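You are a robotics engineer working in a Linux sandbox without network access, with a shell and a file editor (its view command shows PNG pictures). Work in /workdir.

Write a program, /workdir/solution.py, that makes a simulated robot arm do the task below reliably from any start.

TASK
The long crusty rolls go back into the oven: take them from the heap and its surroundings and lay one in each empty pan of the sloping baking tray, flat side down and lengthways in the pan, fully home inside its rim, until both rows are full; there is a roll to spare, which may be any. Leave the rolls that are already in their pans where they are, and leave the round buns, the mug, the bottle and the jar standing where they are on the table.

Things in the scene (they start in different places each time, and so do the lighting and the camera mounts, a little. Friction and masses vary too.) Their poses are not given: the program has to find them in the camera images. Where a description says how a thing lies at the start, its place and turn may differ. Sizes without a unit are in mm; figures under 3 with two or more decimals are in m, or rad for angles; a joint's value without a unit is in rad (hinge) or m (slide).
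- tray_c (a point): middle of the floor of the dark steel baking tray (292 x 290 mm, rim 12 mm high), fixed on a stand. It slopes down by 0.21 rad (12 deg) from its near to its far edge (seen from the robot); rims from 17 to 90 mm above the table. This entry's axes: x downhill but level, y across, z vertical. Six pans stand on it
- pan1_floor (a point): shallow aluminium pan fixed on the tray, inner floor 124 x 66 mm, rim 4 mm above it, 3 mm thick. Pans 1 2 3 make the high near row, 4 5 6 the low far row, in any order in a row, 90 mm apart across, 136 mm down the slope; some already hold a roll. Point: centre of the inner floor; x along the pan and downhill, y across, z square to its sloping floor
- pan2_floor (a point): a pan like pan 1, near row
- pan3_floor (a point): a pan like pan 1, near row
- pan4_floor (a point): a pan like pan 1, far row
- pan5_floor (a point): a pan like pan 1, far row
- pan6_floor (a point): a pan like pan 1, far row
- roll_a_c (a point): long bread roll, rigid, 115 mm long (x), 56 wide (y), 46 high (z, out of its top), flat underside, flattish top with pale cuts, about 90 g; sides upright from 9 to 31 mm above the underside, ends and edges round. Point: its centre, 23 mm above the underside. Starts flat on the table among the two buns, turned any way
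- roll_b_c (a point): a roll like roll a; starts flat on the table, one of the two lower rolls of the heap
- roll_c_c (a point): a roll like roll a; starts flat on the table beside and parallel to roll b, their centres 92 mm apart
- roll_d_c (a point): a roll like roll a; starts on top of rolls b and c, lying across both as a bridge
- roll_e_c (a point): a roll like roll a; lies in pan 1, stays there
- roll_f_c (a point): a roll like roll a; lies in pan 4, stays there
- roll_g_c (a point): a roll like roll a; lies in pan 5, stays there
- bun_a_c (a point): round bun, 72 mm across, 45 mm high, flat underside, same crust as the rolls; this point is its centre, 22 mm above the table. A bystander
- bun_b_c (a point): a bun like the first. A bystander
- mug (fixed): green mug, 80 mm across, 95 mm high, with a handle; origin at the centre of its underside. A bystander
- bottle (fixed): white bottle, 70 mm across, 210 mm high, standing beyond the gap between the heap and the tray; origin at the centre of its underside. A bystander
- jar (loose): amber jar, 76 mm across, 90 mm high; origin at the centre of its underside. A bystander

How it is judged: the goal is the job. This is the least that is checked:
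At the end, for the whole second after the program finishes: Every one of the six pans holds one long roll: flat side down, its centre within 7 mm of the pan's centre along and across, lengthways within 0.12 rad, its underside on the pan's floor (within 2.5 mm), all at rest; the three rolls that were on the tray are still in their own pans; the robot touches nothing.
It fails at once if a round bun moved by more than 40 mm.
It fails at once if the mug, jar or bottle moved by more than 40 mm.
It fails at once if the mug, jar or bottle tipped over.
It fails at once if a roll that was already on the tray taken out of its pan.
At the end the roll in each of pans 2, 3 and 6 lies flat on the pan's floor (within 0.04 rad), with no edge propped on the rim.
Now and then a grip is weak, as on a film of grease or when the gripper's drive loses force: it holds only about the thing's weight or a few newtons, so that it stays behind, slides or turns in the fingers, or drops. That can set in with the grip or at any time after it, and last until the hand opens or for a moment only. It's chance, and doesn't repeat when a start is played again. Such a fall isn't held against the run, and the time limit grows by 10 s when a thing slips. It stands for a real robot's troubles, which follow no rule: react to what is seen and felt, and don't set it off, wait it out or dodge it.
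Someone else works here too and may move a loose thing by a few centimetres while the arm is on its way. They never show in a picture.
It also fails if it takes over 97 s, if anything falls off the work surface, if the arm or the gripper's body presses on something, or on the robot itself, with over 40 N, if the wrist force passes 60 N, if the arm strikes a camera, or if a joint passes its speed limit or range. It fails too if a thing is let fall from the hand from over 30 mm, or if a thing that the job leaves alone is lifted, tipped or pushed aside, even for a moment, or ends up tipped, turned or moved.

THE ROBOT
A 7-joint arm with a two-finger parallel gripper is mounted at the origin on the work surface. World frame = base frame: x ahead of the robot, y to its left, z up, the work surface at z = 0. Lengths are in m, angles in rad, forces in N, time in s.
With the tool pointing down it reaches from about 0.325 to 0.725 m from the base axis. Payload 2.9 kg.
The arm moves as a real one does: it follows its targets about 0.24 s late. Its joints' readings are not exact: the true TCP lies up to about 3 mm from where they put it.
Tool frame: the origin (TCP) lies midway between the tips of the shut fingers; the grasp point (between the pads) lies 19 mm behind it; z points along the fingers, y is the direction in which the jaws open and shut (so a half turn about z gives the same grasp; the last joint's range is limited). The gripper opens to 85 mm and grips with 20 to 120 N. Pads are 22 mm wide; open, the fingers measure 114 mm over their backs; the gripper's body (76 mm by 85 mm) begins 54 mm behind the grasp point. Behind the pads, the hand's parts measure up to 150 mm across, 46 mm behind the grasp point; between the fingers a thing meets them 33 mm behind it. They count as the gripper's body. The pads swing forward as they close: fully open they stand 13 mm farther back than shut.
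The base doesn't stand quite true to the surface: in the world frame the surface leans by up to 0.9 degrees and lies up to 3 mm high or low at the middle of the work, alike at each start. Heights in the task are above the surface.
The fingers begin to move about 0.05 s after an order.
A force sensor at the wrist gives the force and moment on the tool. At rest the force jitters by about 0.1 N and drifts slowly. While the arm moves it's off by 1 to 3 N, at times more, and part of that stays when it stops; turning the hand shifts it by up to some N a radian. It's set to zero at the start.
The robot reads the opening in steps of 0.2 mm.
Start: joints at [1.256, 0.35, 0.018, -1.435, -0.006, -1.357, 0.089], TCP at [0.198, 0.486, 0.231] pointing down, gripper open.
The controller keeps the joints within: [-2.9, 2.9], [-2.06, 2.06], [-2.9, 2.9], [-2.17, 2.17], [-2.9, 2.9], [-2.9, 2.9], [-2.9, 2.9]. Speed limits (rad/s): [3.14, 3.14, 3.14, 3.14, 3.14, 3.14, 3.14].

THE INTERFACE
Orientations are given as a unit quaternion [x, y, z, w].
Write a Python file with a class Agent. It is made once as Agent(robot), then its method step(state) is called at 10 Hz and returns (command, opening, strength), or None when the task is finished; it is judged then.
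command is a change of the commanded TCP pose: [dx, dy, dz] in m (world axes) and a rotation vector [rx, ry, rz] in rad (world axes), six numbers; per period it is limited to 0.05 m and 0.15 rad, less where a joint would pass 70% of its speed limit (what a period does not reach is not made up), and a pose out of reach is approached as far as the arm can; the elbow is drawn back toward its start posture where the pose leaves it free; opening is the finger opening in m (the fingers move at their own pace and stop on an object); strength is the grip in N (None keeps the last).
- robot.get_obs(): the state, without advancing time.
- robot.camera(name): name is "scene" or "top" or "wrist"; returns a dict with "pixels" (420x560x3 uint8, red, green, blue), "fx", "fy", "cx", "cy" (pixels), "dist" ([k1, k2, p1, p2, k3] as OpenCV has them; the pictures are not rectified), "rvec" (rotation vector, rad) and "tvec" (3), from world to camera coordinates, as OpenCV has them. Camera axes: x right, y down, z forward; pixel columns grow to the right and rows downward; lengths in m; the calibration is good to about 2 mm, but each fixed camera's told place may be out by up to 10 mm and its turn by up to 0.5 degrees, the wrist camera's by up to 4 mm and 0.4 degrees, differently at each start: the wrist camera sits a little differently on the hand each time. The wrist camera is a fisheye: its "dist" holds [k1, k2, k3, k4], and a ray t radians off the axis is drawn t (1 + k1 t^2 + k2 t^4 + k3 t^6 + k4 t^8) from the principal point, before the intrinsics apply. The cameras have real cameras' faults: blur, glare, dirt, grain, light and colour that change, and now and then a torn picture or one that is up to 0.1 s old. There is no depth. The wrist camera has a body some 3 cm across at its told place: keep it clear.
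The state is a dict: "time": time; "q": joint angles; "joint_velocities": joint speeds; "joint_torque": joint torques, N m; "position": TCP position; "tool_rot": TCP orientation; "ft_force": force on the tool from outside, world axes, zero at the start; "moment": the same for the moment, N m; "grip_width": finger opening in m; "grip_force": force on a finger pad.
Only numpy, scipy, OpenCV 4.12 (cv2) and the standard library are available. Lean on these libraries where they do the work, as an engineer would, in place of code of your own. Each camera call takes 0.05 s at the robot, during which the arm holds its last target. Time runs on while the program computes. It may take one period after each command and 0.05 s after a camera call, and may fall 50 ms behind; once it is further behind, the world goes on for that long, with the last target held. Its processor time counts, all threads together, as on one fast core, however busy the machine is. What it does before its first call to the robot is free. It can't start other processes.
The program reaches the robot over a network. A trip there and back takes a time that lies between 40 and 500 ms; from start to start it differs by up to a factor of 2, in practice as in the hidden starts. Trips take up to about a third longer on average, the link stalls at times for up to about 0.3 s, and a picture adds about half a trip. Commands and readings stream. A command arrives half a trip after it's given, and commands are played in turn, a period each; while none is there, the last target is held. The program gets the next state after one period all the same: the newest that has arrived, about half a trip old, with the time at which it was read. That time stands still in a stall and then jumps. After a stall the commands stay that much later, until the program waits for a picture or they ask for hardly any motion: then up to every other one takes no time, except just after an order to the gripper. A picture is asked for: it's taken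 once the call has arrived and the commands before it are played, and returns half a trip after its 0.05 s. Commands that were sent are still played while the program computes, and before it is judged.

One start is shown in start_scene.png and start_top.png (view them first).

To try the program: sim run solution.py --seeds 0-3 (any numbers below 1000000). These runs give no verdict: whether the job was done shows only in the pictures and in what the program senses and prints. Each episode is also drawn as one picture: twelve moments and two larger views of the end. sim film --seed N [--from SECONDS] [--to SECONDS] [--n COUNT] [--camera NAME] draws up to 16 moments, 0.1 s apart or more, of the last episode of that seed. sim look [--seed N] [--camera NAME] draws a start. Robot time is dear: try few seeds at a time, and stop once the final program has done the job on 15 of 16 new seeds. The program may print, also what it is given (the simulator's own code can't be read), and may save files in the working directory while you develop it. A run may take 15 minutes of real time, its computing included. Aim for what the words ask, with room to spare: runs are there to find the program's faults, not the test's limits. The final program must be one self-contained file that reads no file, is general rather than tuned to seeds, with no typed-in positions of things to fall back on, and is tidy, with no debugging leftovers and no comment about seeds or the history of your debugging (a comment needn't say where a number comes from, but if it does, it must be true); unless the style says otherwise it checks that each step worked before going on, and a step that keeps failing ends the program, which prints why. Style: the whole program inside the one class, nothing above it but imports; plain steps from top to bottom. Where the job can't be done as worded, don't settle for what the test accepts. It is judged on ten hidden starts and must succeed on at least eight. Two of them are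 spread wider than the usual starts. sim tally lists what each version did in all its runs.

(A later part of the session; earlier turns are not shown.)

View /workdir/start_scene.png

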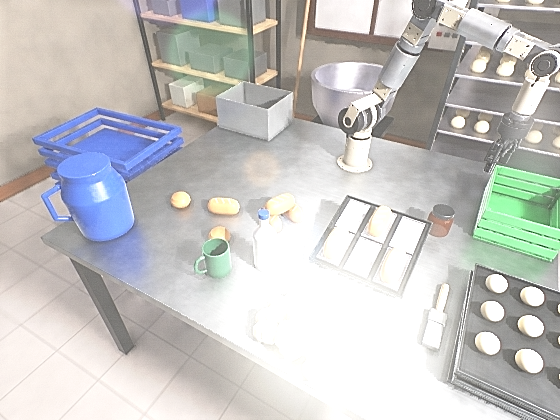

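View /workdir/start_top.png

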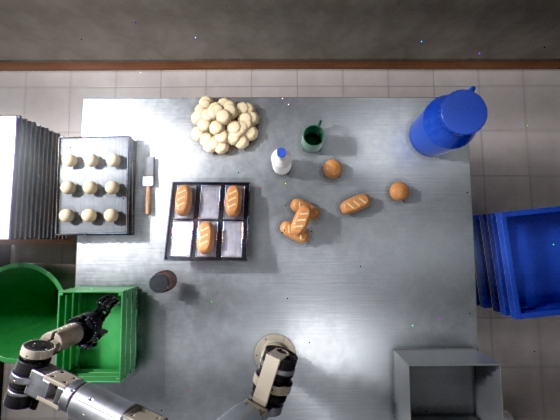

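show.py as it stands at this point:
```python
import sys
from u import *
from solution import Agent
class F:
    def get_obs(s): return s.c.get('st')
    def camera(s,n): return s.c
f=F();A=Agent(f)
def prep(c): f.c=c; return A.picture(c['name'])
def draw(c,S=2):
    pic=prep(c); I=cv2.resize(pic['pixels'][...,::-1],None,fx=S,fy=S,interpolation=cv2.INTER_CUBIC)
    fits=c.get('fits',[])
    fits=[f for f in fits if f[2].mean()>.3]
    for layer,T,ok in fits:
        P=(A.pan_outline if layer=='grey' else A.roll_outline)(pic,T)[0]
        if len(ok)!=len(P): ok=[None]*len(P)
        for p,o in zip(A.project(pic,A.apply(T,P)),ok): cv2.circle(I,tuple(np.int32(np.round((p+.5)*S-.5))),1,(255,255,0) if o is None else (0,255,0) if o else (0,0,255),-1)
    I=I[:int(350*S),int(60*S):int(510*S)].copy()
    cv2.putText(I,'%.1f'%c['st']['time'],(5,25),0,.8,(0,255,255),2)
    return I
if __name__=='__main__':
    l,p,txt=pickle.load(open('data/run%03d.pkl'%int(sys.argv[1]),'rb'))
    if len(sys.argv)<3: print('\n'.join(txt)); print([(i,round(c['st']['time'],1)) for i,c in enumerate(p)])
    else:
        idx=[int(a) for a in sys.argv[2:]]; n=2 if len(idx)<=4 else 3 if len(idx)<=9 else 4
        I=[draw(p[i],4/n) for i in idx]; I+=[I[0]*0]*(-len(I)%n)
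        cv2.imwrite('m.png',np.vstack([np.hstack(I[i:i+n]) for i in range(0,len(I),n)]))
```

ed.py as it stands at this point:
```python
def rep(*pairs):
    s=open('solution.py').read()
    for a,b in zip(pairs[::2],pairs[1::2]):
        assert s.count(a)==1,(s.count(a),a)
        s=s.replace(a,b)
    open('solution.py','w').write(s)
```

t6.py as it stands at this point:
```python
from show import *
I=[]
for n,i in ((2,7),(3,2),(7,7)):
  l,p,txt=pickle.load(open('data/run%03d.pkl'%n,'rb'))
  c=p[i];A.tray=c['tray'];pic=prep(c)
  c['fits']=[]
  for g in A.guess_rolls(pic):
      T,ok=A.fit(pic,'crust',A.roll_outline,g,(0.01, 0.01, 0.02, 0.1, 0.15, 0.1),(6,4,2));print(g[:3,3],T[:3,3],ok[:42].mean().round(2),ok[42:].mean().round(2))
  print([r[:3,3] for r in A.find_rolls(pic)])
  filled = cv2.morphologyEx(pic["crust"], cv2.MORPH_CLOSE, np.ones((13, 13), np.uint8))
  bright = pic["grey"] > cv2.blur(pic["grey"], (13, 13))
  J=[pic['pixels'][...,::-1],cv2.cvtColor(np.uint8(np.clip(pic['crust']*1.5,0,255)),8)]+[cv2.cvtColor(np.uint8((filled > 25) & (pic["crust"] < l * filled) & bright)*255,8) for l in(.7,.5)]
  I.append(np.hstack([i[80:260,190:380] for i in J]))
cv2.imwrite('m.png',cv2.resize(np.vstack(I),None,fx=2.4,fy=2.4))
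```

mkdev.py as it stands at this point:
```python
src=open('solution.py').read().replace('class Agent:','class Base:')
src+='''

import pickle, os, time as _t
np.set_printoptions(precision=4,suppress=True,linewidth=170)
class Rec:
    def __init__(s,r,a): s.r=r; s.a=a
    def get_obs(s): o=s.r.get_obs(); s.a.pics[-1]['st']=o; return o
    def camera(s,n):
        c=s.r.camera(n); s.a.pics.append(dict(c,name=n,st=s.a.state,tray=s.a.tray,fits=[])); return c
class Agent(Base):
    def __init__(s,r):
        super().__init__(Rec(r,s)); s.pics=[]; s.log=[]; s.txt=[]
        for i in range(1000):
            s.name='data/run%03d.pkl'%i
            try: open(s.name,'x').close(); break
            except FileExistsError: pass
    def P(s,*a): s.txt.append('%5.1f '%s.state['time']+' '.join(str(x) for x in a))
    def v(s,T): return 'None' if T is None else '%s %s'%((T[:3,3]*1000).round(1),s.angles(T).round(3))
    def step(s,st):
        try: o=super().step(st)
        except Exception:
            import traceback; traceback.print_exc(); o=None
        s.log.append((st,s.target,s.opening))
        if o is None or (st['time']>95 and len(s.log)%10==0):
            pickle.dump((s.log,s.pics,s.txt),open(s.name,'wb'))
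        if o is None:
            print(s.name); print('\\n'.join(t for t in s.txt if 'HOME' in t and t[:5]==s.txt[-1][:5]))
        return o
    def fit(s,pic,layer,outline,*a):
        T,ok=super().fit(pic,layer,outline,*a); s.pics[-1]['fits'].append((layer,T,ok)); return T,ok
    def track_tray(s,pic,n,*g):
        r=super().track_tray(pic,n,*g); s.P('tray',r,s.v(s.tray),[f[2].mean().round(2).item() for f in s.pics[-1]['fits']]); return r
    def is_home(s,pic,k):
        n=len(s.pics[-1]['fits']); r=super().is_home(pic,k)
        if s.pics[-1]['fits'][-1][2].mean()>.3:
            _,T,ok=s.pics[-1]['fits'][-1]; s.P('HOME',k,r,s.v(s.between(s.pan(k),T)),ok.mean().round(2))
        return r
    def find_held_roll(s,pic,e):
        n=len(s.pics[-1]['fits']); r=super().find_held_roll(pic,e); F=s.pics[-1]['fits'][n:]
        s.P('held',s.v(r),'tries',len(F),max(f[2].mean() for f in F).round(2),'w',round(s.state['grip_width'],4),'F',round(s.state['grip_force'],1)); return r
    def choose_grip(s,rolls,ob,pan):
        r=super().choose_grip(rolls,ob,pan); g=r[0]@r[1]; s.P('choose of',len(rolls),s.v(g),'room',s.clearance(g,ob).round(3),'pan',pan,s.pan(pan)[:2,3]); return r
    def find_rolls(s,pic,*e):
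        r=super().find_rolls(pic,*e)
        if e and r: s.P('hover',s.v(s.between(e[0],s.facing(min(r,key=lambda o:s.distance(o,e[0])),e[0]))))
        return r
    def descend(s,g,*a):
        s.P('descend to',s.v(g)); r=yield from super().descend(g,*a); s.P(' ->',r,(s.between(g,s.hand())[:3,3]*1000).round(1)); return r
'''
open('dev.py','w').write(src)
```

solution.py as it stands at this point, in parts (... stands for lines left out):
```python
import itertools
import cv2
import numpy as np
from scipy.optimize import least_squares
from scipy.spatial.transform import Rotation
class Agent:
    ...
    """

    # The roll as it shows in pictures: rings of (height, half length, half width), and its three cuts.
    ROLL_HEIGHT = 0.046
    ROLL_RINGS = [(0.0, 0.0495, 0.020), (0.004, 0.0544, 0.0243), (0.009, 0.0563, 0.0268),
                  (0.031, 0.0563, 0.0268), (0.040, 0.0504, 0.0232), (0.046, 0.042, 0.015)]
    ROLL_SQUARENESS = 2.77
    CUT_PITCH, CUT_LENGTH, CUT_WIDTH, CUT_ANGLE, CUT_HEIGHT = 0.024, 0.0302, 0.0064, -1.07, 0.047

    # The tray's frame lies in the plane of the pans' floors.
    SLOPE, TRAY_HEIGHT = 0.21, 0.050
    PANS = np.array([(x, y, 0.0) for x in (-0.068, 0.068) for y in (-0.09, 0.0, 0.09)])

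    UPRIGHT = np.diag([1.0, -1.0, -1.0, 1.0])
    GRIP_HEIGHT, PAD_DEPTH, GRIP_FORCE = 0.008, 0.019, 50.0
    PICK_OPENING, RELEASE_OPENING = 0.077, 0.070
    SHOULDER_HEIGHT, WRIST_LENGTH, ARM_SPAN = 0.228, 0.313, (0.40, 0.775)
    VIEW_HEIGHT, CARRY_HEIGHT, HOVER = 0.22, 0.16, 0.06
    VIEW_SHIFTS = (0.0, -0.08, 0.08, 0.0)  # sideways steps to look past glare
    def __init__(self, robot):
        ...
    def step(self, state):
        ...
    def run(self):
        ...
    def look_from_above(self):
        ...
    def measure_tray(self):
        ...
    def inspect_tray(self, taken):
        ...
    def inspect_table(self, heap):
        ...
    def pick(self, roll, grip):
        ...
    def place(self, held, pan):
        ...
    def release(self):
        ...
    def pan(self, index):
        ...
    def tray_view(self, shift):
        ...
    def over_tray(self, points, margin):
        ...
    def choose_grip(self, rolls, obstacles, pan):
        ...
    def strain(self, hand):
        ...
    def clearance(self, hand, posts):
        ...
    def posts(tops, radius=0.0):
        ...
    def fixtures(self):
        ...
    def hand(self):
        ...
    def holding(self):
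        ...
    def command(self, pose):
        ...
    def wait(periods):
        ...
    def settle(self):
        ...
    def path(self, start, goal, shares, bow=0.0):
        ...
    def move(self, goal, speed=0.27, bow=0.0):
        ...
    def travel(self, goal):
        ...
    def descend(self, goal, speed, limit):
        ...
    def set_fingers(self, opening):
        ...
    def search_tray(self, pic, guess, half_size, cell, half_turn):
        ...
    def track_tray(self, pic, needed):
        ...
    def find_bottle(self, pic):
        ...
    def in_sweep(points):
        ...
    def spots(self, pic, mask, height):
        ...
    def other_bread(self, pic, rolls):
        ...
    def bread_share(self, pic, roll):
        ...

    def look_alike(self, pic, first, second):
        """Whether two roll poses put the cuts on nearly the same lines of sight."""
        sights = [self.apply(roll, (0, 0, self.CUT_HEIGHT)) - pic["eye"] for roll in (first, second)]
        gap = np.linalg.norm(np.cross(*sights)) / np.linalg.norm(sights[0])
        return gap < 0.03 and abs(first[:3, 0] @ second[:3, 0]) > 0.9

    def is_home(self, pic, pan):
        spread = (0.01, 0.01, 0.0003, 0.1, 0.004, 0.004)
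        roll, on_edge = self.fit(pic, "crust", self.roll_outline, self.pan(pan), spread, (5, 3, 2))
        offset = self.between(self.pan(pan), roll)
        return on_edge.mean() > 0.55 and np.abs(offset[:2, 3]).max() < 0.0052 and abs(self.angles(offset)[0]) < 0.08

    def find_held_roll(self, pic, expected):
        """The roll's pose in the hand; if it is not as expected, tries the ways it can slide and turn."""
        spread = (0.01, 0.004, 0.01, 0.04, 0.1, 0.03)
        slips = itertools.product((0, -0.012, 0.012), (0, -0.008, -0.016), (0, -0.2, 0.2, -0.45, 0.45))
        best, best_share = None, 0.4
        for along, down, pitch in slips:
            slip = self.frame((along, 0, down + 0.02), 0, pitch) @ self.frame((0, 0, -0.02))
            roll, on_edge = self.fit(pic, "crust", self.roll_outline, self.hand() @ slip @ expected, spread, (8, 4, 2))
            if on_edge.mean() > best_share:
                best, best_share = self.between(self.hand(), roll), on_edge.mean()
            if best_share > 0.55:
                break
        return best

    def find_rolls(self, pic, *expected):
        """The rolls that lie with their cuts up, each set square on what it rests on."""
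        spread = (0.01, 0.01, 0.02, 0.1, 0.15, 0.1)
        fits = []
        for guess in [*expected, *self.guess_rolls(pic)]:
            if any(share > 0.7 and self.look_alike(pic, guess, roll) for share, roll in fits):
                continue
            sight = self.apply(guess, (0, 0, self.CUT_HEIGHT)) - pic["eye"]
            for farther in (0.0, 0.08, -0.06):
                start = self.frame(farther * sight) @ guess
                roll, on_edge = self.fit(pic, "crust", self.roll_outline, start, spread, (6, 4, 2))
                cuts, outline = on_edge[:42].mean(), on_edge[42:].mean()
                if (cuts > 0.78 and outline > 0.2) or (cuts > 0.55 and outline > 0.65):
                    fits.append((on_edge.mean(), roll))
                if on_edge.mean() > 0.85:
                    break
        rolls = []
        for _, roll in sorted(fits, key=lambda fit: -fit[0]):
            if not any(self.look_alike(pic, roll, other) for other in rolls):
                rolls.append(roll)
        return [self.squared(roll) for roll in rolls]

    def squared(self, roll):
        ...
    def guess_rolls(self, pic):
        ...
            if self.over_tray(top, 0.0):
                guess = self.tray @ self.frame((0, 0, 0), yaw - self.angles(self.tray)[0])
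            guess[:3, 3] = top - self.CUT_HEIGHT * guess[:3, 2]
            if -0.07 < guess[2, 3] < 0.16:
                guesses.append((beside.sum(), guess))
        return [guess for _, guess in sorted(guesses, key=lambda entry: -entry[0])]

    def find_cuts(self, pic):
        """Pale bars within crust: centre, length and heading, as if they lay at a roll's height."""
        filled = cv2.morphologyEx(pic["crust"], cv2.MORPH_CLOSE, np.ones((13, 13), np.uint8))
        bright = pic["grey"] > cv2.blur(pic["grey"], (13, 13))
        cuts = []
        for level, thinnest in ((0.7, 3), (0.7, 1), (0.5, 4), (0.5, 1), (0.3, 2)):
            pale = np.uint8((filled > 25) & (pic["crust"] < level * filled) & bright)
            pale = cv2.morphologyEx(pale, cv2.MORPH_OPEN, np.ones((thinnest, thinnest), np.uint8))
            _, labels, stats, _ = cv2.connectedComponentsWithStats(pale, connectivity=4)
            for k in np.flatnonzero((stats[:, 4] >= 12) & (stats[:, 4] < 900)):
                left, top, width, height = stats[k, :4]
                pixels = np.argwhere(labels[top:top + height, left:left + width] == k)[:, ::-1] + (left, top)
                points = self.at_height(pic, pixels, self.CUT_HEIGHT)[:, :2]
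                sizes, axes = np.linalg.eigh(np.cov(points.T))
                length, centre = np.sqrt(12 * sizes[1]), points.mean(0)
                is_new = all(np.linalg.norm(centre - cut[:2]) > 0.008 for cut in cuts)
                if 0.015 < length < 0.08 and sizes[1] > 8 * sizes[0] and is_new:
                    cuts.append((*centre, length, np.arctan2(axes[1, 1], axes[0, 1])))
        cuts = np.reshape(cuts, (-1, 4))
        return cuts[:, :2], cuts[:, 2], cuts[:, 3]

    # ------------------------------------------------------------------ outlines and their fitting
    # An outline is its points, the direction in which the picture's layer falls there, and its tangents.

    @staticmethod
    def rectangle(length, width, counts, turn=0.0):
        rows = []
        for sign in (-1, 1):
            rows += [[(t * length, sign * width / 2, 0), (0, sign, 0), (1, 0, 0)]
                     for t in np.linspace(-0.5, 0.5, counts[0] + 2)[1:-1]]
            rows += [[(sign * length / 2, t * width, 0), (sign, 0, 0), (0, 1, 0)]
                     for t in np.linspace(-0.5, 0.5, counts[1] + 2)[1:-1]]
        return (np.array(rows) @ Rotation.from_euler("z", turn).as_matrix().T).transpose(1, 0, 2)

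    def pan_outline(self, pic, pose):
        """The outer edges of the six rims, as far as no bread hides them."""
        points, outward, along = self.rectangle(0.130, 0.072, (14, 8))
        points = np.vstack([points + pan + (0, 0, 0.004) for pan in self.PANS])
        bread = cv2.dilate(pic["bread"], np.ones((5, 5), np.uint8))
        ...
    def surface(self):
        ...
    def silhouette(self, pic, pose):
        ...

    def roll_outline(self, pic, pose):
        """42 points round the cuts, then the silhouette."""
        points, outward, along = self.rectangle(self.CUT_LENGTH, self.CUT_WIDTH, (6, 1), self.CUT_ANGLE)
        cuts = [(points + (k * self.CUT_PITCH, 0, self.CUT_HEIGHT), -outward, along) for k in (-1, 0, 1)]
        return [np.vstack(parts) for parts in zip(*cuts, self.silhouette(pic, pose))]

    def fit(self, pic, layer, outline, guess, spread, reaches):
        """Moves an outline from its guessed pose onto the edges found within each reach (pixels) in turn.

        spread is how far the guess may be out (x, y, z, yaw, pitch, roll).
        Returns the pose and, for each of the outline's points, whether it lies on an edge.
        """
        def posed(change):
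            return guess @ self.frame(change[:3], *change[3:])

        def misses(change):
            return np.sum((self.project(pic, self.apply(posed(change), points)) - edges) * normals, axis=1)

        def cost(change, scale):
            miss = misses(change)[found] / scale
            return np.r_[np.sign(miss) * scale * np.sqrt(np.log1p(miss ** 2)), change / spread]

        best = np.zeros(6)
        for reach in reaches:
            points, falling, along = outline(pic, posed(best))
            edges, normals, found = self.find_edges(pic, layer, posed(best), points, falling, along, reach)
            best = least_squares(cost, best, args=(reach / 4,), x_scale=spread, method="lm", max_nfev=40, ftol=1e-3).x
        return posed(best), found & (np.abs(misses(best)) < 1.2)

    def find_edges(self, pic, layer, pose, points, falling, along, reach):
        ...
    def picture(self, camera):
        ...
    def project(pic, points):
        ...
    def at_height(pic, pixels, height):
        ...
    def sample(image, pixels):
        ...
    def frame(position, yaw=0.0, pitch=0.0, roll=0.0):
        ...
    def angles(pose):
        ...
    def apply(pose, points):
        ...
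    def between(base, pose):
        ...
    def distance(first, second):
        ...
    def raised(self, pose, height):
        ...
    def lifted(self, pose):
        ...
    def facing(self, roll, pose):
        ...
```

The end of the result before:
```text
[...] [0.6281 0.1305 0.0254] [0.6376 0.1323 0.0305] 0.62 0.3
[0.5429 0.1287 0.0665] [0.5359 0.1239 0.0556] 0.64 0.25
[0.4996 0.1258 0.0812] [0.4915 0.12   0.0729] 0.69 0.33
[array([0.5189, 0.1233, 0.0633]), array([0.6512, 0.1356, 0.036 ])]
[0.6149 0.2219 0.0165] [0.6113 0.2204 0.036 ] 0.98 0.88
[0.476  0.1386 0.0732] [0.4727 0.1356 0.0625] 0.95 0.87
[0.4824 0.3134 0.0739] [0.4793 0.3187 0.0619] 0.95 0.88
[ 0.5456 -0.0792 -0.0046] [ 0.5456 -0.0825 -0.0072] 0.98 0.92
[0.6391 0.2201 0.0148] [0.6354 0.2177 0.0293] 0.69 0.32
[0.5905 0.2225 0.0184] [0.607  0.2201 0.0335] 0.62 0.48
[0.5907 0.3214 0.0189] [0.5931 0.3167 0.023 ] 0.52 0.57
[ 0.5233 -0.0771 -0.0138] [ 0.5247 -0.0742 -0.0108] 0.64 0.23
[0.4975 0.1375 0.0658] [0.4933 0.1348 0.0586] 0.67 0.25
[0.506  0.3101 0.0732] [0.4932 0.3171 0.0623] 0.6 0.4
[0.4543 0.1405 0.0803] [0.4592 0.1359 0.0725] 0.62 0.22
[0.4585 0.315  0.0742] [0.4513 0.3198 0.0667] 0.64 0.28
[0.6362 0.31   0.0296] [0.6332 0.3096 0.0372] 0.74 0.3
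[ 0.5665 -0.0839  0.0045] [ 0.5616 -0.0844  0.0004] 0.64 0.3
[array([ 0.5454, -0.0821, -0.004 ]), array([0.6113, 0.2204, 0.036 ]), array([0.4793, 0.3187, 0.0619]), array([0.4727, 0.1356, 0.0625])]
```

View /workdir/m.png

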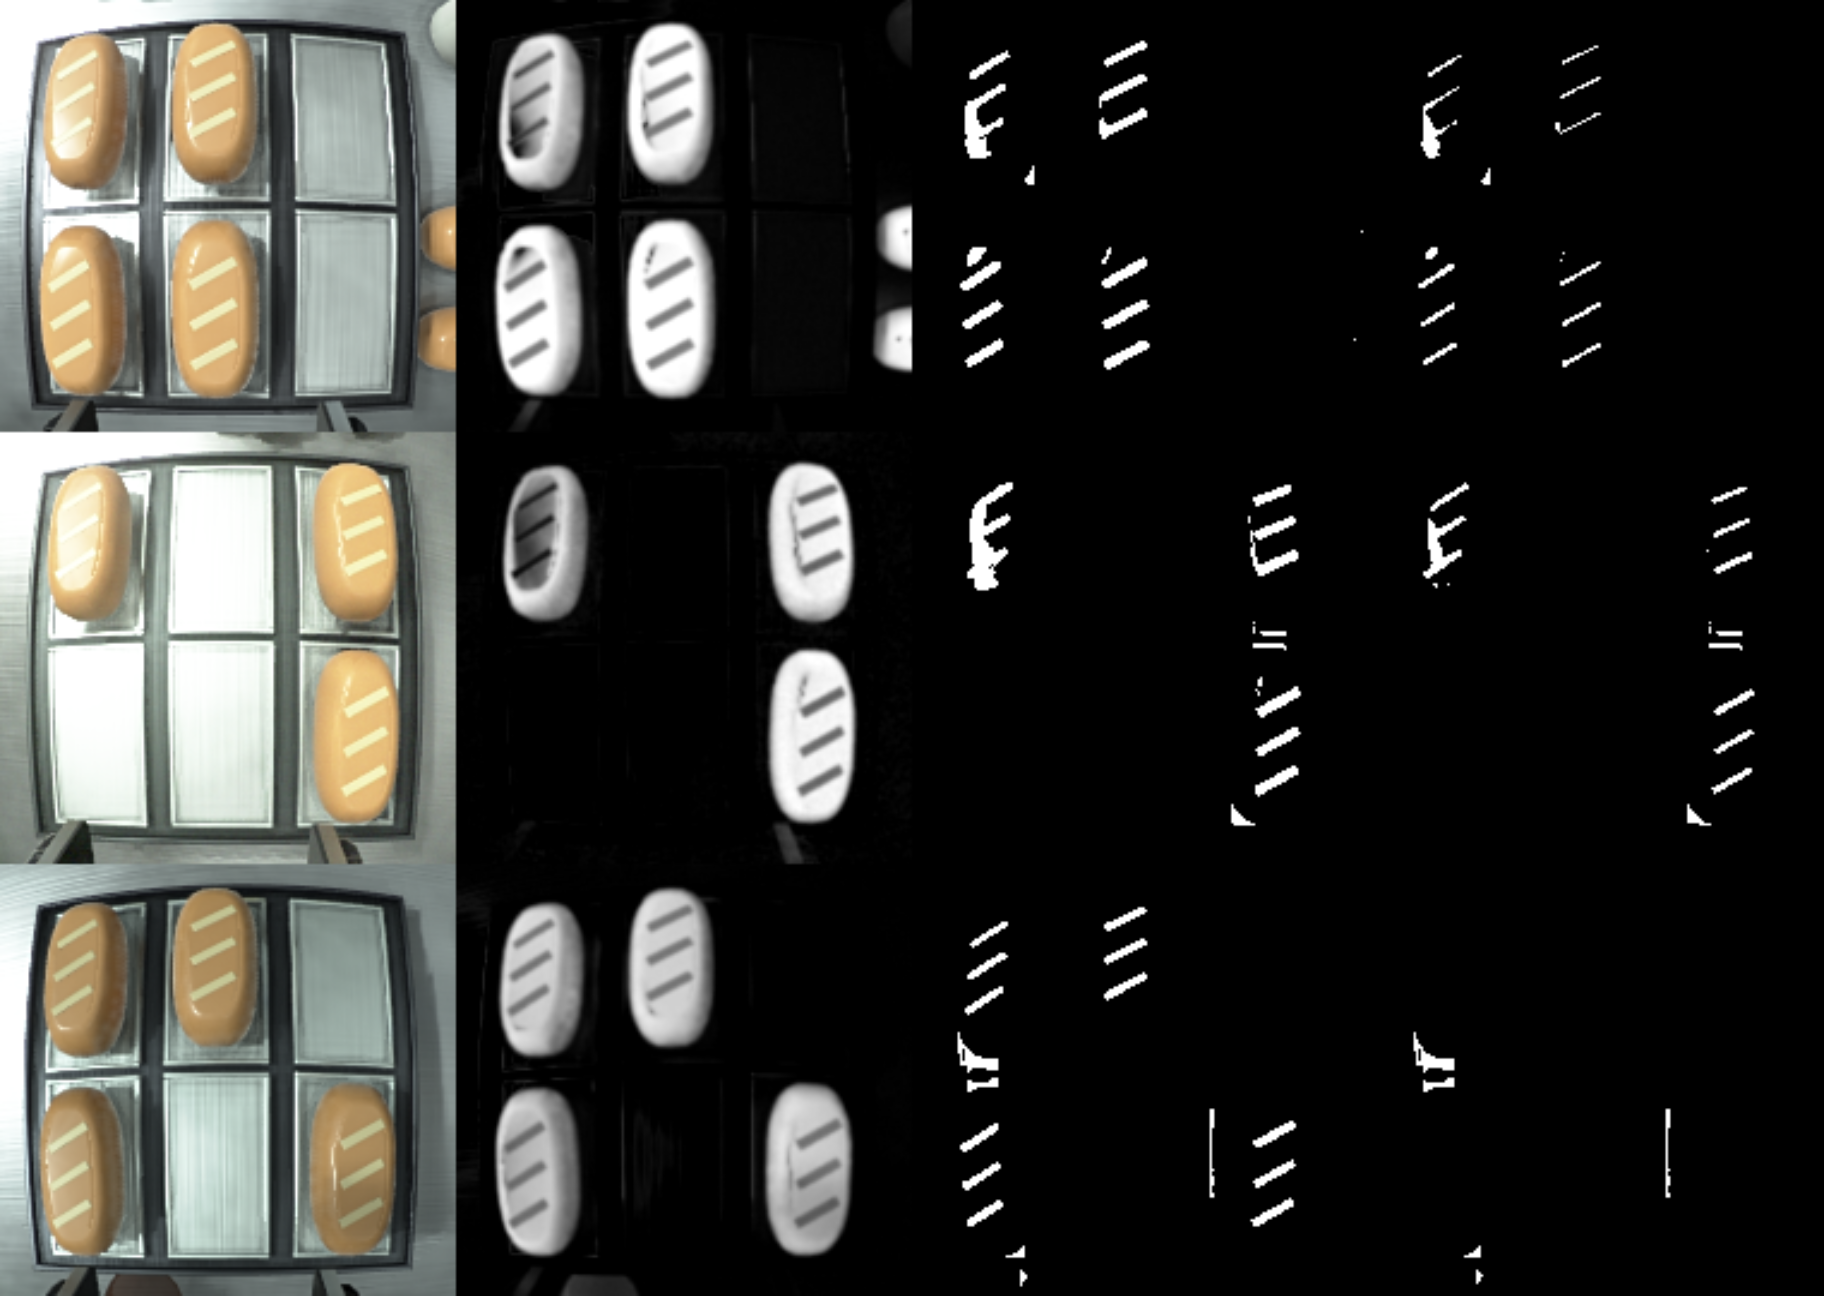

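```bash
cd /workdir; cat > t8.py <<'E'
from show import *
import time
tot=0;t=time.time()
for n in range(11):
    l,p,txt=pickle.load(open('data/run%03d.pkl'%n,'rb'))
    out=[]
    for c in p[2:20]:
        z=c['st']['position'][2]
        if c['st']['grip_width']>.06:
            A.tray=c['tray'];pic=prep(c);r=A.find_rolls(pic);on=sum(bool(A.over_tray(x[:3,3],.01)) for x in r)
            if A.over_tray(c['st']['position'],0): out.append('T%d/%d'%(on,sum(bool(A.over_tray(x[:3,3],.01)) and not any(A.look_alike(pic,x,A.pan(k)) for k in range(6)) for x in r)));tot+=on
            else: out.append(('t%d' if z>.2 else 'h%d')%(len(r)-on));tot+=len(r)-on
    print(n,*out)
print(tot,time.time()-t)
E
python3 t8.py; cp solution.py sol_a.py; python3 - <<'E'
from ed import rep
s=open('solution.py').read()
def sect(a,b): return s[s.index(a):s.index(b)]
rep(sect('        bright = pic["grey"]','            _, labels, stats'),'''        smooth = cv2.GaussianBlur(pic["crust"], (0, 0), 1.6)
        xx, xy, yy = (cv2.Sobel(smooth, -1, *order) / 4 for order in ((2, 0), (1, 1), (0, 2)))
        mean, skew = (xx + yy) / 2, np.hypot((xx - yy) / 2, xy)
        valley = (mean + skew - np.abs(mean - skew)) / np.maximum(filled, 25)
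        valley[(filled < 25) | (pic["grey"] < cv2.blur(pic["grey"], (13, 13)))] = 0
        cuts = []
        for level in (0.012, 0.025, 0.045):
            pale = np.uint8(valley > level)
''')
E
python3 t8.py
```

```text
0 T3/0 t2 h2 T4/0 t3 h3 T5/0 T5/0 T4/0 T5/0
1 T3/0 t2 h2 T4/0 t3 h3 T5/0 t2 h2 T6/0
2 T3/0 t2 h2 T3/0 t3 h3 T4/0 t2 h2 T6/0
3 T2/0 t2 h2 T3/0 t3 h3 T4/0 t2 h1 t2 h1
4 T3/0 t2 h2 T4/0 t3 h3 T5/0 t2 h2 T6/0
5 T3/0 t2 h1 T4/0 t3 h3 T5/0 t2 h2 T6/0
6 T3/0 t2 h2 T4/0 t3 h3 T5/0 t2 h1 T6/0
7 T3/0 t2 h2 T3/0 t3 h2 T5/0 t2 h1 T6/0
8 T3/0 t2 h1 T4/0 t3 h1 T5/0 t2 h1 T6/0
9 T3/0 t2 h2 h2 T1/0 t3 h3 T3/0 t2 h1 T5/0
10 T3/0 t2 h1 T4/0 t3 h3 T5/0 t2 h2 T6/0
332 20.137406826019287
0 T3/0 t2 h2 T4/0 t2 h3 T5/0 T4/0 T5/0 T5/0
1 T3/0 t2 h2 T4/0 t3 h2 T5/0 t2 h2 T6/0
2 T3/0 t2 h2 T4/0 t3 h3 T5/0 t2 h2 T5/0
3 T2/0 t2 h2 T3/0 t3 h3 T4/0 t2 h1 t2 h1
4 T3/0 t2 h2 T4/0 t3 h3 T5/0 t2 h2 T6/0
5 T3/0 t2 h1 T4/0 t3 h3 T5/0 t2 h2 T6/0
6 T3/0 t2 h2 T4/0 t3 h3 T5/0 t2 h2 T6/0
7 T3/0 t2 h2 T4/0 t3 h3 T5/0 t2 h2 T6/0
8 T3/0 t2 h2 T3/0 t3 h1 T4/0 t2 h2 T6/0
9 T2/0 t2 h1 h2 T1/0 t3 h3 T3/0 t2 h1 T4/0
10 T3/0 t1 h1 T4/0 t3 h3 T5/0 t2 h2 T6/0
331 22.00314998626709
```

```bash
cd /workdir; python3 - <<'E'
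from ed import rep
s=open('solution.py').read()
def sect(a,b): return s[s.index(a):s.index(b)]
rep(sect('    def find_cuts','    # ------------------------------------------------------------------ outlines'),'''    def find_cuts(self, pic):
        """Pale bars within crust: centre, length and heading, as if they lay at a roll's height."""
        cuts = []
        for mask in self.cut_masks(pic):
            _, labels, stats, _ = cv2.connectedComponentsWithStats(mask, connectivity=4)
            for k in np.flatnonzero((stats[:, 4] >= 12) & (stats[:, 4] < 900)):
                left, top, width, height = stats[k, :4]
                pixels = np.argwhere(labels[top:top + height, left:left + width] == k)[:, ::-1] + (left, top)
                points = self.at_height(pic, pixels, self.CUT_HEIGHT)[:, :2]
                sizes, axes = np.linalg.eigh(np.cov(points.T))
                cut = np.r_[points.mean(0), np.sqrt(12 * sizes[1]), np.arctan2(axes[1, 1], axes[0, 1])]
                is_new = all(np.abs(cut - other)[:3].max() > 0.005 for other in cuts)
                if 0.02 < cut[2] < 0.08 and sizes[1] > 8 * sizes[0] and is_new:
                    cuts.append(cut)
        cuts = np.reshape(cuts, (-1, 4))
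        return cuts[:, :2], cuts[:, 2], cuts[:, 3]

    @staticmethod
    def cut_masks(pic):
        """Masks of the cuts at several contrasts, since highlights and haze spoil any single one."""
        crust = pic["crust"]
        filled = cv2.morphologyEx(crust, cv2.MORPH_CLOSE, np.ones((13, 13), np.uint8))
        possible = (filled > 25) & (pic["grey"] > cv2.blur(pic["grey"], (13, 13)))
        for level, thinnest in ((0.7, 1), (0.7, 3), (0.5, 1), (0.5, 4), (0.3, 2)):
            pale = np.uint8(possible & (crust < level * filled))
            yield cv2.morphologyEx(pale, cv2.MORPH_OPEN, np.ones((thinnest, thinnest), np.uint8))
        smooth = cv2.GaussianBlur(crust, (0, 0), 1.6)
        xx, xy, yy = (cv2.Sobel(smooth, -1, *order) / 4 for order in ((2, 0), (1, 1), (0, 2)))
        mean, skew = (xx + yy) / 2, np.hypot((xx - yy) / 2, xy)
        valley = mean + skew - np.abs(mean - skew)
        for level in (0.012, 0.025, 0.045):
            yield np.uint8(possible & (valley > level * filled))

''',
'''                if on_edge.mean() > 0.85:
                    break''','''                if on_edge.mean() > 0.85 or cuts < 0.4:
                    break''')
s=open('mkdev.py').read()
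s=s.replace("def track_tray(s,pic,n,*g):","def track_tray(s,pic,n):").replace("track_tray(pic,n,*g)","track_tray(pic,n)")
open('mkdev.py','w').write(s)
E
python3 t8.py; python3 mkdev.py
# recovery test: 1st roll is set down askew on the rim, 2nd is let go 14 mm up and off-centre
cp dev.py inj.py; cat >> inj.py <<'E'
Dev=Agent
class Agent(Dev):
    n=0; off=None
    def pan(s,k):
        T=super().pan(k); return T if s.off is None else T@s.off
    def place(s,held,pan):
        s.n+=1
        s.off={1:s.frame((.004,-.011,.002),.1),3:s.frame((.012,.004,0),-.25)}.get(s.n)
        yield from super().place(held,pan); s.off=None
    def descend(s,g,sp,lim):
        if s.n==3 and s.off is not None: return True
        return (yield from super().descend(g,sp,lim))
E
sim run inj.py --seeds 7; python3 show.py 11
```

```text
0 T3/0 t2 h2 T4/0 t3 h3 T5/0 T5/0 T5/0 T5/0
1 T3/0 t2 h2 T4/0 t3 h2 T5/0 t2 h2 T6/0
2 T3/0 t2 h2 T4/0 t3 h3 T5/0 t2 h2 T6/0
3 T3/0 t2 h2 T3/0 t3 h3 T5/0 t2 h1 t2 h1
4 T3/0 t2 h2 T4/0 t3 h3 T5/0 t2 h2 T6/0
5 T3/0 t2 h1 T4/0 t3 h3 T5/0 t2 h2 T6/0
6 T3/0 t2 h2 T4/0 t3 h3 T5/0 t2 h1 T6/0
7 T3/0 t2 h2 T4/0 t3 h3 T5/0 t2 h2 T6/0
8 T3/0 t2 h2 T4/0 t3 h1 T5/0 t3 h2 T6/0
9 T3/0 t2 h2 h2 T2/0 t3 h3 T4/0 t2 h1 T5/0
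10 T3/0 t1 h1 T4/0 t2 h3 T5/0 t2 h2 T6/0
342 27.784891843795776
seed 7: ran (80.56 s, 3.91 s of it while the program computed)
  peaks (forces smoothed over 0.04 s; joint_speed as a share of its limit): {'wrist_N': 18.22, 'joint_speed': 0.6}
  printed:
    Done: every pan holds a roll.
    data/run011.pkl
     78.7 HOME 0 True [-1.1 -0.6  0. ] [ 0.017 -0.     0.   ] 0.93
     78.7 HOME 1 True [-1.  -0.7  0. ] [ 0.01 -0.    0.  ] 0.97
     78.7 HOME 3 True [-1.4  0.4 -0. ] [ 0.027 -0.     0.   ] 0.91
seed 7 drawn, picture: /workdir/pics/film_17_7.png
1 run
  4.2 tray True [446.8 318.6  51.5] [-0.065  0.208 -0.004] [0.96]
  5.3 tray True [446.7 318.5  51.7] [-0.064  0.208 -0.004] [0.92]
  8.3 choose of 2 [ 471.3 -120.8   50. ] [-0.807  0.     0.   ] room 0.026 pan 1 [0.3803 0.3228]
 10.6 hover [1.2 0.2 0. ] [-0.018  0.     0.   ]
 10.9 descend to [ 472.3 -121.5   50. ] [-0.825  0.     0.   ]
 12.2  -> False [ 0.  -0.  12.3]
 16.6 tray True [447.4 318.3  51.9] [-0.064  0.208 -0.004] [0.87]
 16.6 held [ 3.3  1.2 -5.4] [-0.005 -0.019  0.006] tries 1 0.75 w 0.0551 F 54.7
 18.0 tray True [448.  317.9  52.3] [-0.065  0.209  0.002] [0.76]
 18.0 held [ 3.3  1.3 -5.2] [-0.007 -0.013  0.008] tries 1 0.77 w 0.0551 F 54.7
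 18.0 descend to [384.2 309.3  78.1] [0.045 0.22  0.016]
 18.8  -> False [-0.   0.2  1.5]
 18.8 descend to [381.5 309.5  65.4] [0.045 0.22  0.016]
 19.8  -> True [-0.1 -0.2 10.2]
 22.0 tray True [446.7 318.5  51.8] [-0.064  0.206 -0.002] [0.92]
 22.0 HOME 1 False [ 0.1 -4.5  0. ] [0.081 0.    0.   ] 0.53
 22.0 choose of 1 [386.5 309.9  73.5] [0.026 0.194 0.024] room 0.314 pan 1 [0.3803 0.3227]
 23.9 hover [ 1.  -0.7  1.1] [-0.003  0.012 -0.   ]
 24.4 descend to [387.8 309.3  74.3] [0.023 0.206 0.023]
 25.8  -> False [-0.1  0.   4.5]
 27.8 tray True [447.5 318.5  51.9] [-0.064  0.208 -0.003] [0.91]
 27.8 held [ 1.7  0.5 -9.2] [-0.012 -0.018 -0.001] tries 1 0.74 w 0.0547 F 56.6
 29.3 tray True [448.1 318.   52.2] [-0.064  0.209  0.001] [0.82]
 29.3 held [ 1.2  0.8 -9.2] [-0.01  -0.016  0.001] tries 1 0.74 w 0.0547 F 56.6
 29.3 descend to [383.5 321.4  80.4] [-0.054  0.225  0.002]
 30.1  -> False [-0.4  0.3  1.7]
 30.1 descend to [380.9 321.6  67.7] [-0.054  0.225  0.002]
 31.3  -> True [-0.2 -0.3  9.3]
 33.4 tray True [446.7 318.6  52. ] [-0.064  0.207 -0.002] [0.9]
 33.4 HOME 1 True [-0.8 -0.7  0. ] [ 0.01 -0.    0.  ] 0.94
 36.6 choose of 3 [438.4 -92.5   5.2] [0.756 0.    0.   ] room 0.101 pan 0 [0.3746 0.233 ]
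 39.2 hover [ 0.8 -1.1  3.1] [-0.003  0.     0.   ]
 39.6 descend to [439.8 -92.8   8.3] [0.752 0.    0.   ]
 40.8  -> False [-0.7 -0.3  4.8]
 44.7 tray True [447.9 318.6  52.4] [-0.063  0.209 -0.001] [0.85]
 44.7 held [ 1.3  0.5 -9.8] [-0.    -0.027  0.002] tries 1 0.8 w 0.0547 F 55.4
 46.0 tray True [448.5 318.2  52.5] [-0.063  0.21  -0.001] [0.75]
 46.0 held [  0.2   1.  -10.2] [-0.002 -0.018  0.004] tries 1 0.82 w 0.0547 F 55.4
 48.4 tray True [446.7 318.5  51.8] [-0.064  0.207 -0.003] [0.94]
 48.4 HOME 1 True [-0.8 -0.7  0. ] [ 0.01 -0.    0.  ] 0.93
 48.4 choose of 1 [388.6 235.   70.6] [-0.313  0.197 -0.048] room 0.232 pan 0 [0.3746 0.233 ]
 50.5 hover [2.1 0.2 2.7] [-0.008  0.004  0.004]
 51.0 descend to [391.1 234.5  72.9] [-0.321  0.201 -0.046]
 52.3  -> False [ 0.7 -0.7  3.7]
 54.4 tray True [447.7 318.3  52.5] [-0.063  0.21  -0.001] [0.85]
 54.4 held [ 1.6  0.7 -9.3] [ 0.    -0.023  0.002] tries 1 0.76 w 0.0547 F 56.3
 55.8 tray True [448.2 318.   52.5] [-0.063  0.213 -0.003] [0.85]
 55.8 held [ 1.3  1.  -8.9] [-0.006 -0.018  0.006] tries 1 0.84 w 0.0547 F 56.3
 55.8 descend to [378.  231.3  81. ] [-0.057  0.231 -0.008]
 56.6  -> False [-0.7  0.7  1.2]
 56.6 descend to [375.3 231.5  68.3] [-0.057  0.231 -0.008]
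 57.9  -> True [-0.1 -0.6  9.1]
 61.0 tray True [446.7 318.5  51.8] [-0.064  0.21  -0.005] [0.94]
 61.0 HOME 0 True [-1.  -0.5 -0. ] [ 0.021 -0.     0.   ] 0.94
 61.0 HOME 1 True [-0.9 -0.8  0. ] [ 0.012 -0.     0.   ] 0.92
 64.2 choose of 2 [ 506.  -155.9    6.1] [0.781 0.    0.   ] room 0.058 pan 3 [0.5074 0.2244]
 66.7 hover [ 0.7 -0.8  1.5] [-0.001  0.     0.   ]
 67.2 descend to [ 507.  -156.     7.6] [0.78 0.   0.  ]
 68.4  -> False [-0.   0.1  4.5]
 72.3 tray True [447.8 318.5  53.1] [-0.061  0.211 -0.001] [0.66]
 72.3 held [ 1.8 -0.2 -8.5] [-0.008 -0.026 -0.004] tries 1 0.79 w 0.0549 F 55.5
 73.9 tray True [448.6 318.2  53.9] [-0.063  0.214 -0.001] [0.39]
 73.9 held [ 1.3  0.5 -8.9] [-0.008 -0.024  0.002] tries 1 0.81 w 0.0549 F 55.5
 73.9 descend to [511.  223.6  53.5] [-0.055  0.238 -0.001]
 74.7  -> False [-0.2  0.1  1.4]
 74.7 descend to [508.3 223.8  40.7] [-0.055  0.238 -0.001]
 75.8  -> True [-0.3 -0.2  9.1]
 78.7 tray True [446.6 318.5  51.3] [-0.064  0.213 -0.003] [0.97]
 78.7 HOME 0 True [-1.1 -0.6  0. ] [ 0.017 -0.     0.   ] 0.93
 78.7 HOME 1 True [-1.  -0.7  0. ] [ 0.01 -0.    0.  ] 0.97
 78.7 HOME 3 True [-1.4  0.4 -0. ] [ 0.027 -0.     0.   ] 0.91
[(0, 0.2), (1, 4.2), (2, 5.3), (3, 8.3), (4, 10.6), (5, 16.6), (6, 18.0), (7, 22.0), (8, 23.9), (9, 27.8), (10, 29.3), (11, 33.4), (12, 36.6), (13, 39.2), (14, 44.7), (15, 46.0), (16, 48.4), (17, 50.5), (18, 54.4), (19, 55.8), (20, 61.0), (21, 64.2), (22, 66.7), (23, 72.3), (24, 73.9), (25, 78.7)]
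```

```bash
cd /workdir; python3 - <<'E'
from ed import rep
s=open('solution.py').read()
def sect(a,b): return s[s.index(a):s.index(b)]
rep(sect('    def is_home','    def find_held_roll'),'''    def is_home(self, pic, pan):
        """Whether a roll lies cuts up on the pan's floor, so central and straight that no edge is on the rim."""
        if self.bread_share(pic, self.pan(pan)) < 0.2:
            return False
        spread = (0.01, 0.01, 0.0003, 0.1, 0.004, 0.004)
        starts = [self.pan(pan) @ self.frame((x, y, 0)) for x in (0, -0.008, 0.008) for y in (0, -0.009, 0.009)]
        roll, on_edge = self.best_fit(pic, starts, spread, 0.85)
        offset = self.between(self.pan(pan), roll)
        is_seen = on_edge.mean() > 0.55 and on_edge[:self.CUT_POINTS].mean() > 0.4
        return is_seen and np.abs(offset[:2, 3]).max() < 0.005 and abs(self.angles(offset)[0]) < 0.08

''',
sect('        slips = itertools','    def find_rolls'),'''        slips = itertools.product((0, -0.012, 0.012), (0, -0.008, -0.016), (0, -0.2, 0.2, -0.45, 0.45))
        pads = self.raised(self.hand(), self.PAD_DEPTH)
        starts = (self.raised(pads @ self.frame((along, 0, down), 0, pitch), -self.PAD_DEPTH) @ expected
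                  for along, down, pitch in slips)
        roll, on_edge = self.best_fit(pic, starts, spread, 0.6)
        return self.between(self.hand(), roll) if on_edge.mean() > 0.45 else None

''',
sect('            for farther in','        rolls = []\n        for _, roll'),'''            starts = [self.frame(farther * sight) @ guess for farther in (0.0, 0.08, -0.06)]
            roll, on_edge = self.best_fit(pic, starts, spread, 0.85)
            cuts, outline = on_edge[:self.CUT_POINTS].mean(), on_edge[self.CUT_POINTS:].mean()
            if (cuts > 0.78 and outline > 0.2) or (cuts > 0.55 and outline > 0.65):
                fits.append((on_edge.mean(), roll))
''',
'''    def fit(self''','''    def best_fit(self, pic, starts, spread, enough):
        """Fits a roll from one start after another until enough of its outline lies on edges."""
        fits = []
        for start in starts:
            fits.append(self.fit(pic, "crust", self.roll_outline, start, spread, (7, 4, 2)))
            if fits[-1][1].mean() > enough:
                break
        return max(fits, key=lambda fit: fit[1].mean())

    def fit(self''',
'"""42 points round the cuts, then the silhouette."""','"""CUT_POINTS points round the cuts, then the silhouette."""',
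'''-1.07, 0.047
''','''-1.07, 0.047
    CUT_POINTS = 42
''')
s=open('mkdev.py').read()
s=s.replace("if s.pics[-1]['fits'][-1][2].mean()>.3:","if len(s.pics[-1]['fits'])>n:").replace("_,T,ok=s.pics[-1]['fits'][-1];","_,T,ok=max(s.pics[-1]['fits'][n:],key=lambda f:f[2].mean());")
open('mkdev.py','w').write(s)
E
cat > t6.py <<'E'
from show import *
I=[]
bf=A.best_fit
def spy(pic,*a):
    T,ok=bf(pic,*a); print('   ',T[:3,3],A.angles(T).round(2),ok[:42].mean().round(2),ok[42:].mean().round(2)); c['fits'].append(('crust',T,ok)); return T,ok
A.best_fit=spy
for n,i in ((8,13),(10,3),(10,8),(11,7)):
  l,p,txt=pickle.load(open('data/run%03d.pkl'%n,'rb'))
  c=p[i];A.tray=c['tray'];pic=prep(c);c['fits']=[]
  if n==11: A.track_tray(pic,.4);print(A.is_home(pic,1),A.between(A.pan(1),c['fits'][-1][1])[:3,3])
  else: print([r[:3,3] for r in A.find_rolls(pic)])
  I.append(draw(c))
cv2.imwrite('m.png',np.vstack([np.hstack(I[:2]),np.hstack(I[2:])]))
E
python3 t6.py
```

View /workdir/m.png

```text
    [0.5479 0.0178 0.0842] [2.96 0.1  0.05] 0.36 0.42
    [0.5605 0.0671 0.0397] [ 3.12 -0.18 -0.04] 0.86 0.92
    [ 0.6084 -0.1053 -0.002 ] [-1.37  0.01  0.03] 1.0 0.92
    [ 0.5146 -0.1158  0.0035] [-1.34  0.69  0.01] 0.52 0.88
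    [ 0.5166 -0.1241 -0.0028] [-1.35 -0.    0.  ] 0.98 0.88
    [0.4241 0.0686 0.0638] [-3.08 -0.21 -0.04] 0.81 0.93
    [0.5624 0.1619 0.0371] [ 3.08 -0.15 -0.02] 0.81 0.8
[array([ 0.6075, -0.1058, -0.002 ]), array([ 0.5165, -0.124 , -0.0028]), array([0.5605, 0.0671, 0.0397]), array([0.4241, 0.0686, 0.0638]), array([0.5624, 0.1619, 0.0371])]
    [ 0.5333 -0.1593  0.0452] [-3.1  -0.09 -0.04] 0.98 0.67
[array([ 0.536 , -0.1604,  0.0452])]
    [ 0.4929 -0.1733 -0.0032] [-1.48  0.    0.01] 0.93 0.92
    [ 0.5845 -0.1657 -0.0004] [-1.49 -0.01  0.01] 0.98 0.98
    [0.5403 0.1864 0.0482] [-3.12 -0.17  0.02] 0.71 0.28
    [0.5159 0.1687 0.0651] [ 3.13 -0.19  0.01] 0.86 0.77
    [0.573  0.2408 0.0053] [2.65 0.03 0.09] 0.26 0.22
[array([ 0.5843, -0.1655, -0.0004]), array([ 0.4928, -0.1734, -0.0032]), array([0.5159, 0.1687, 0.0651])]
    [0.3842 0.3112 0.0648] [0.03 0.21 0.02] 0.93 0.92
False [ 0.0047 -0.0113  0.    ]
```

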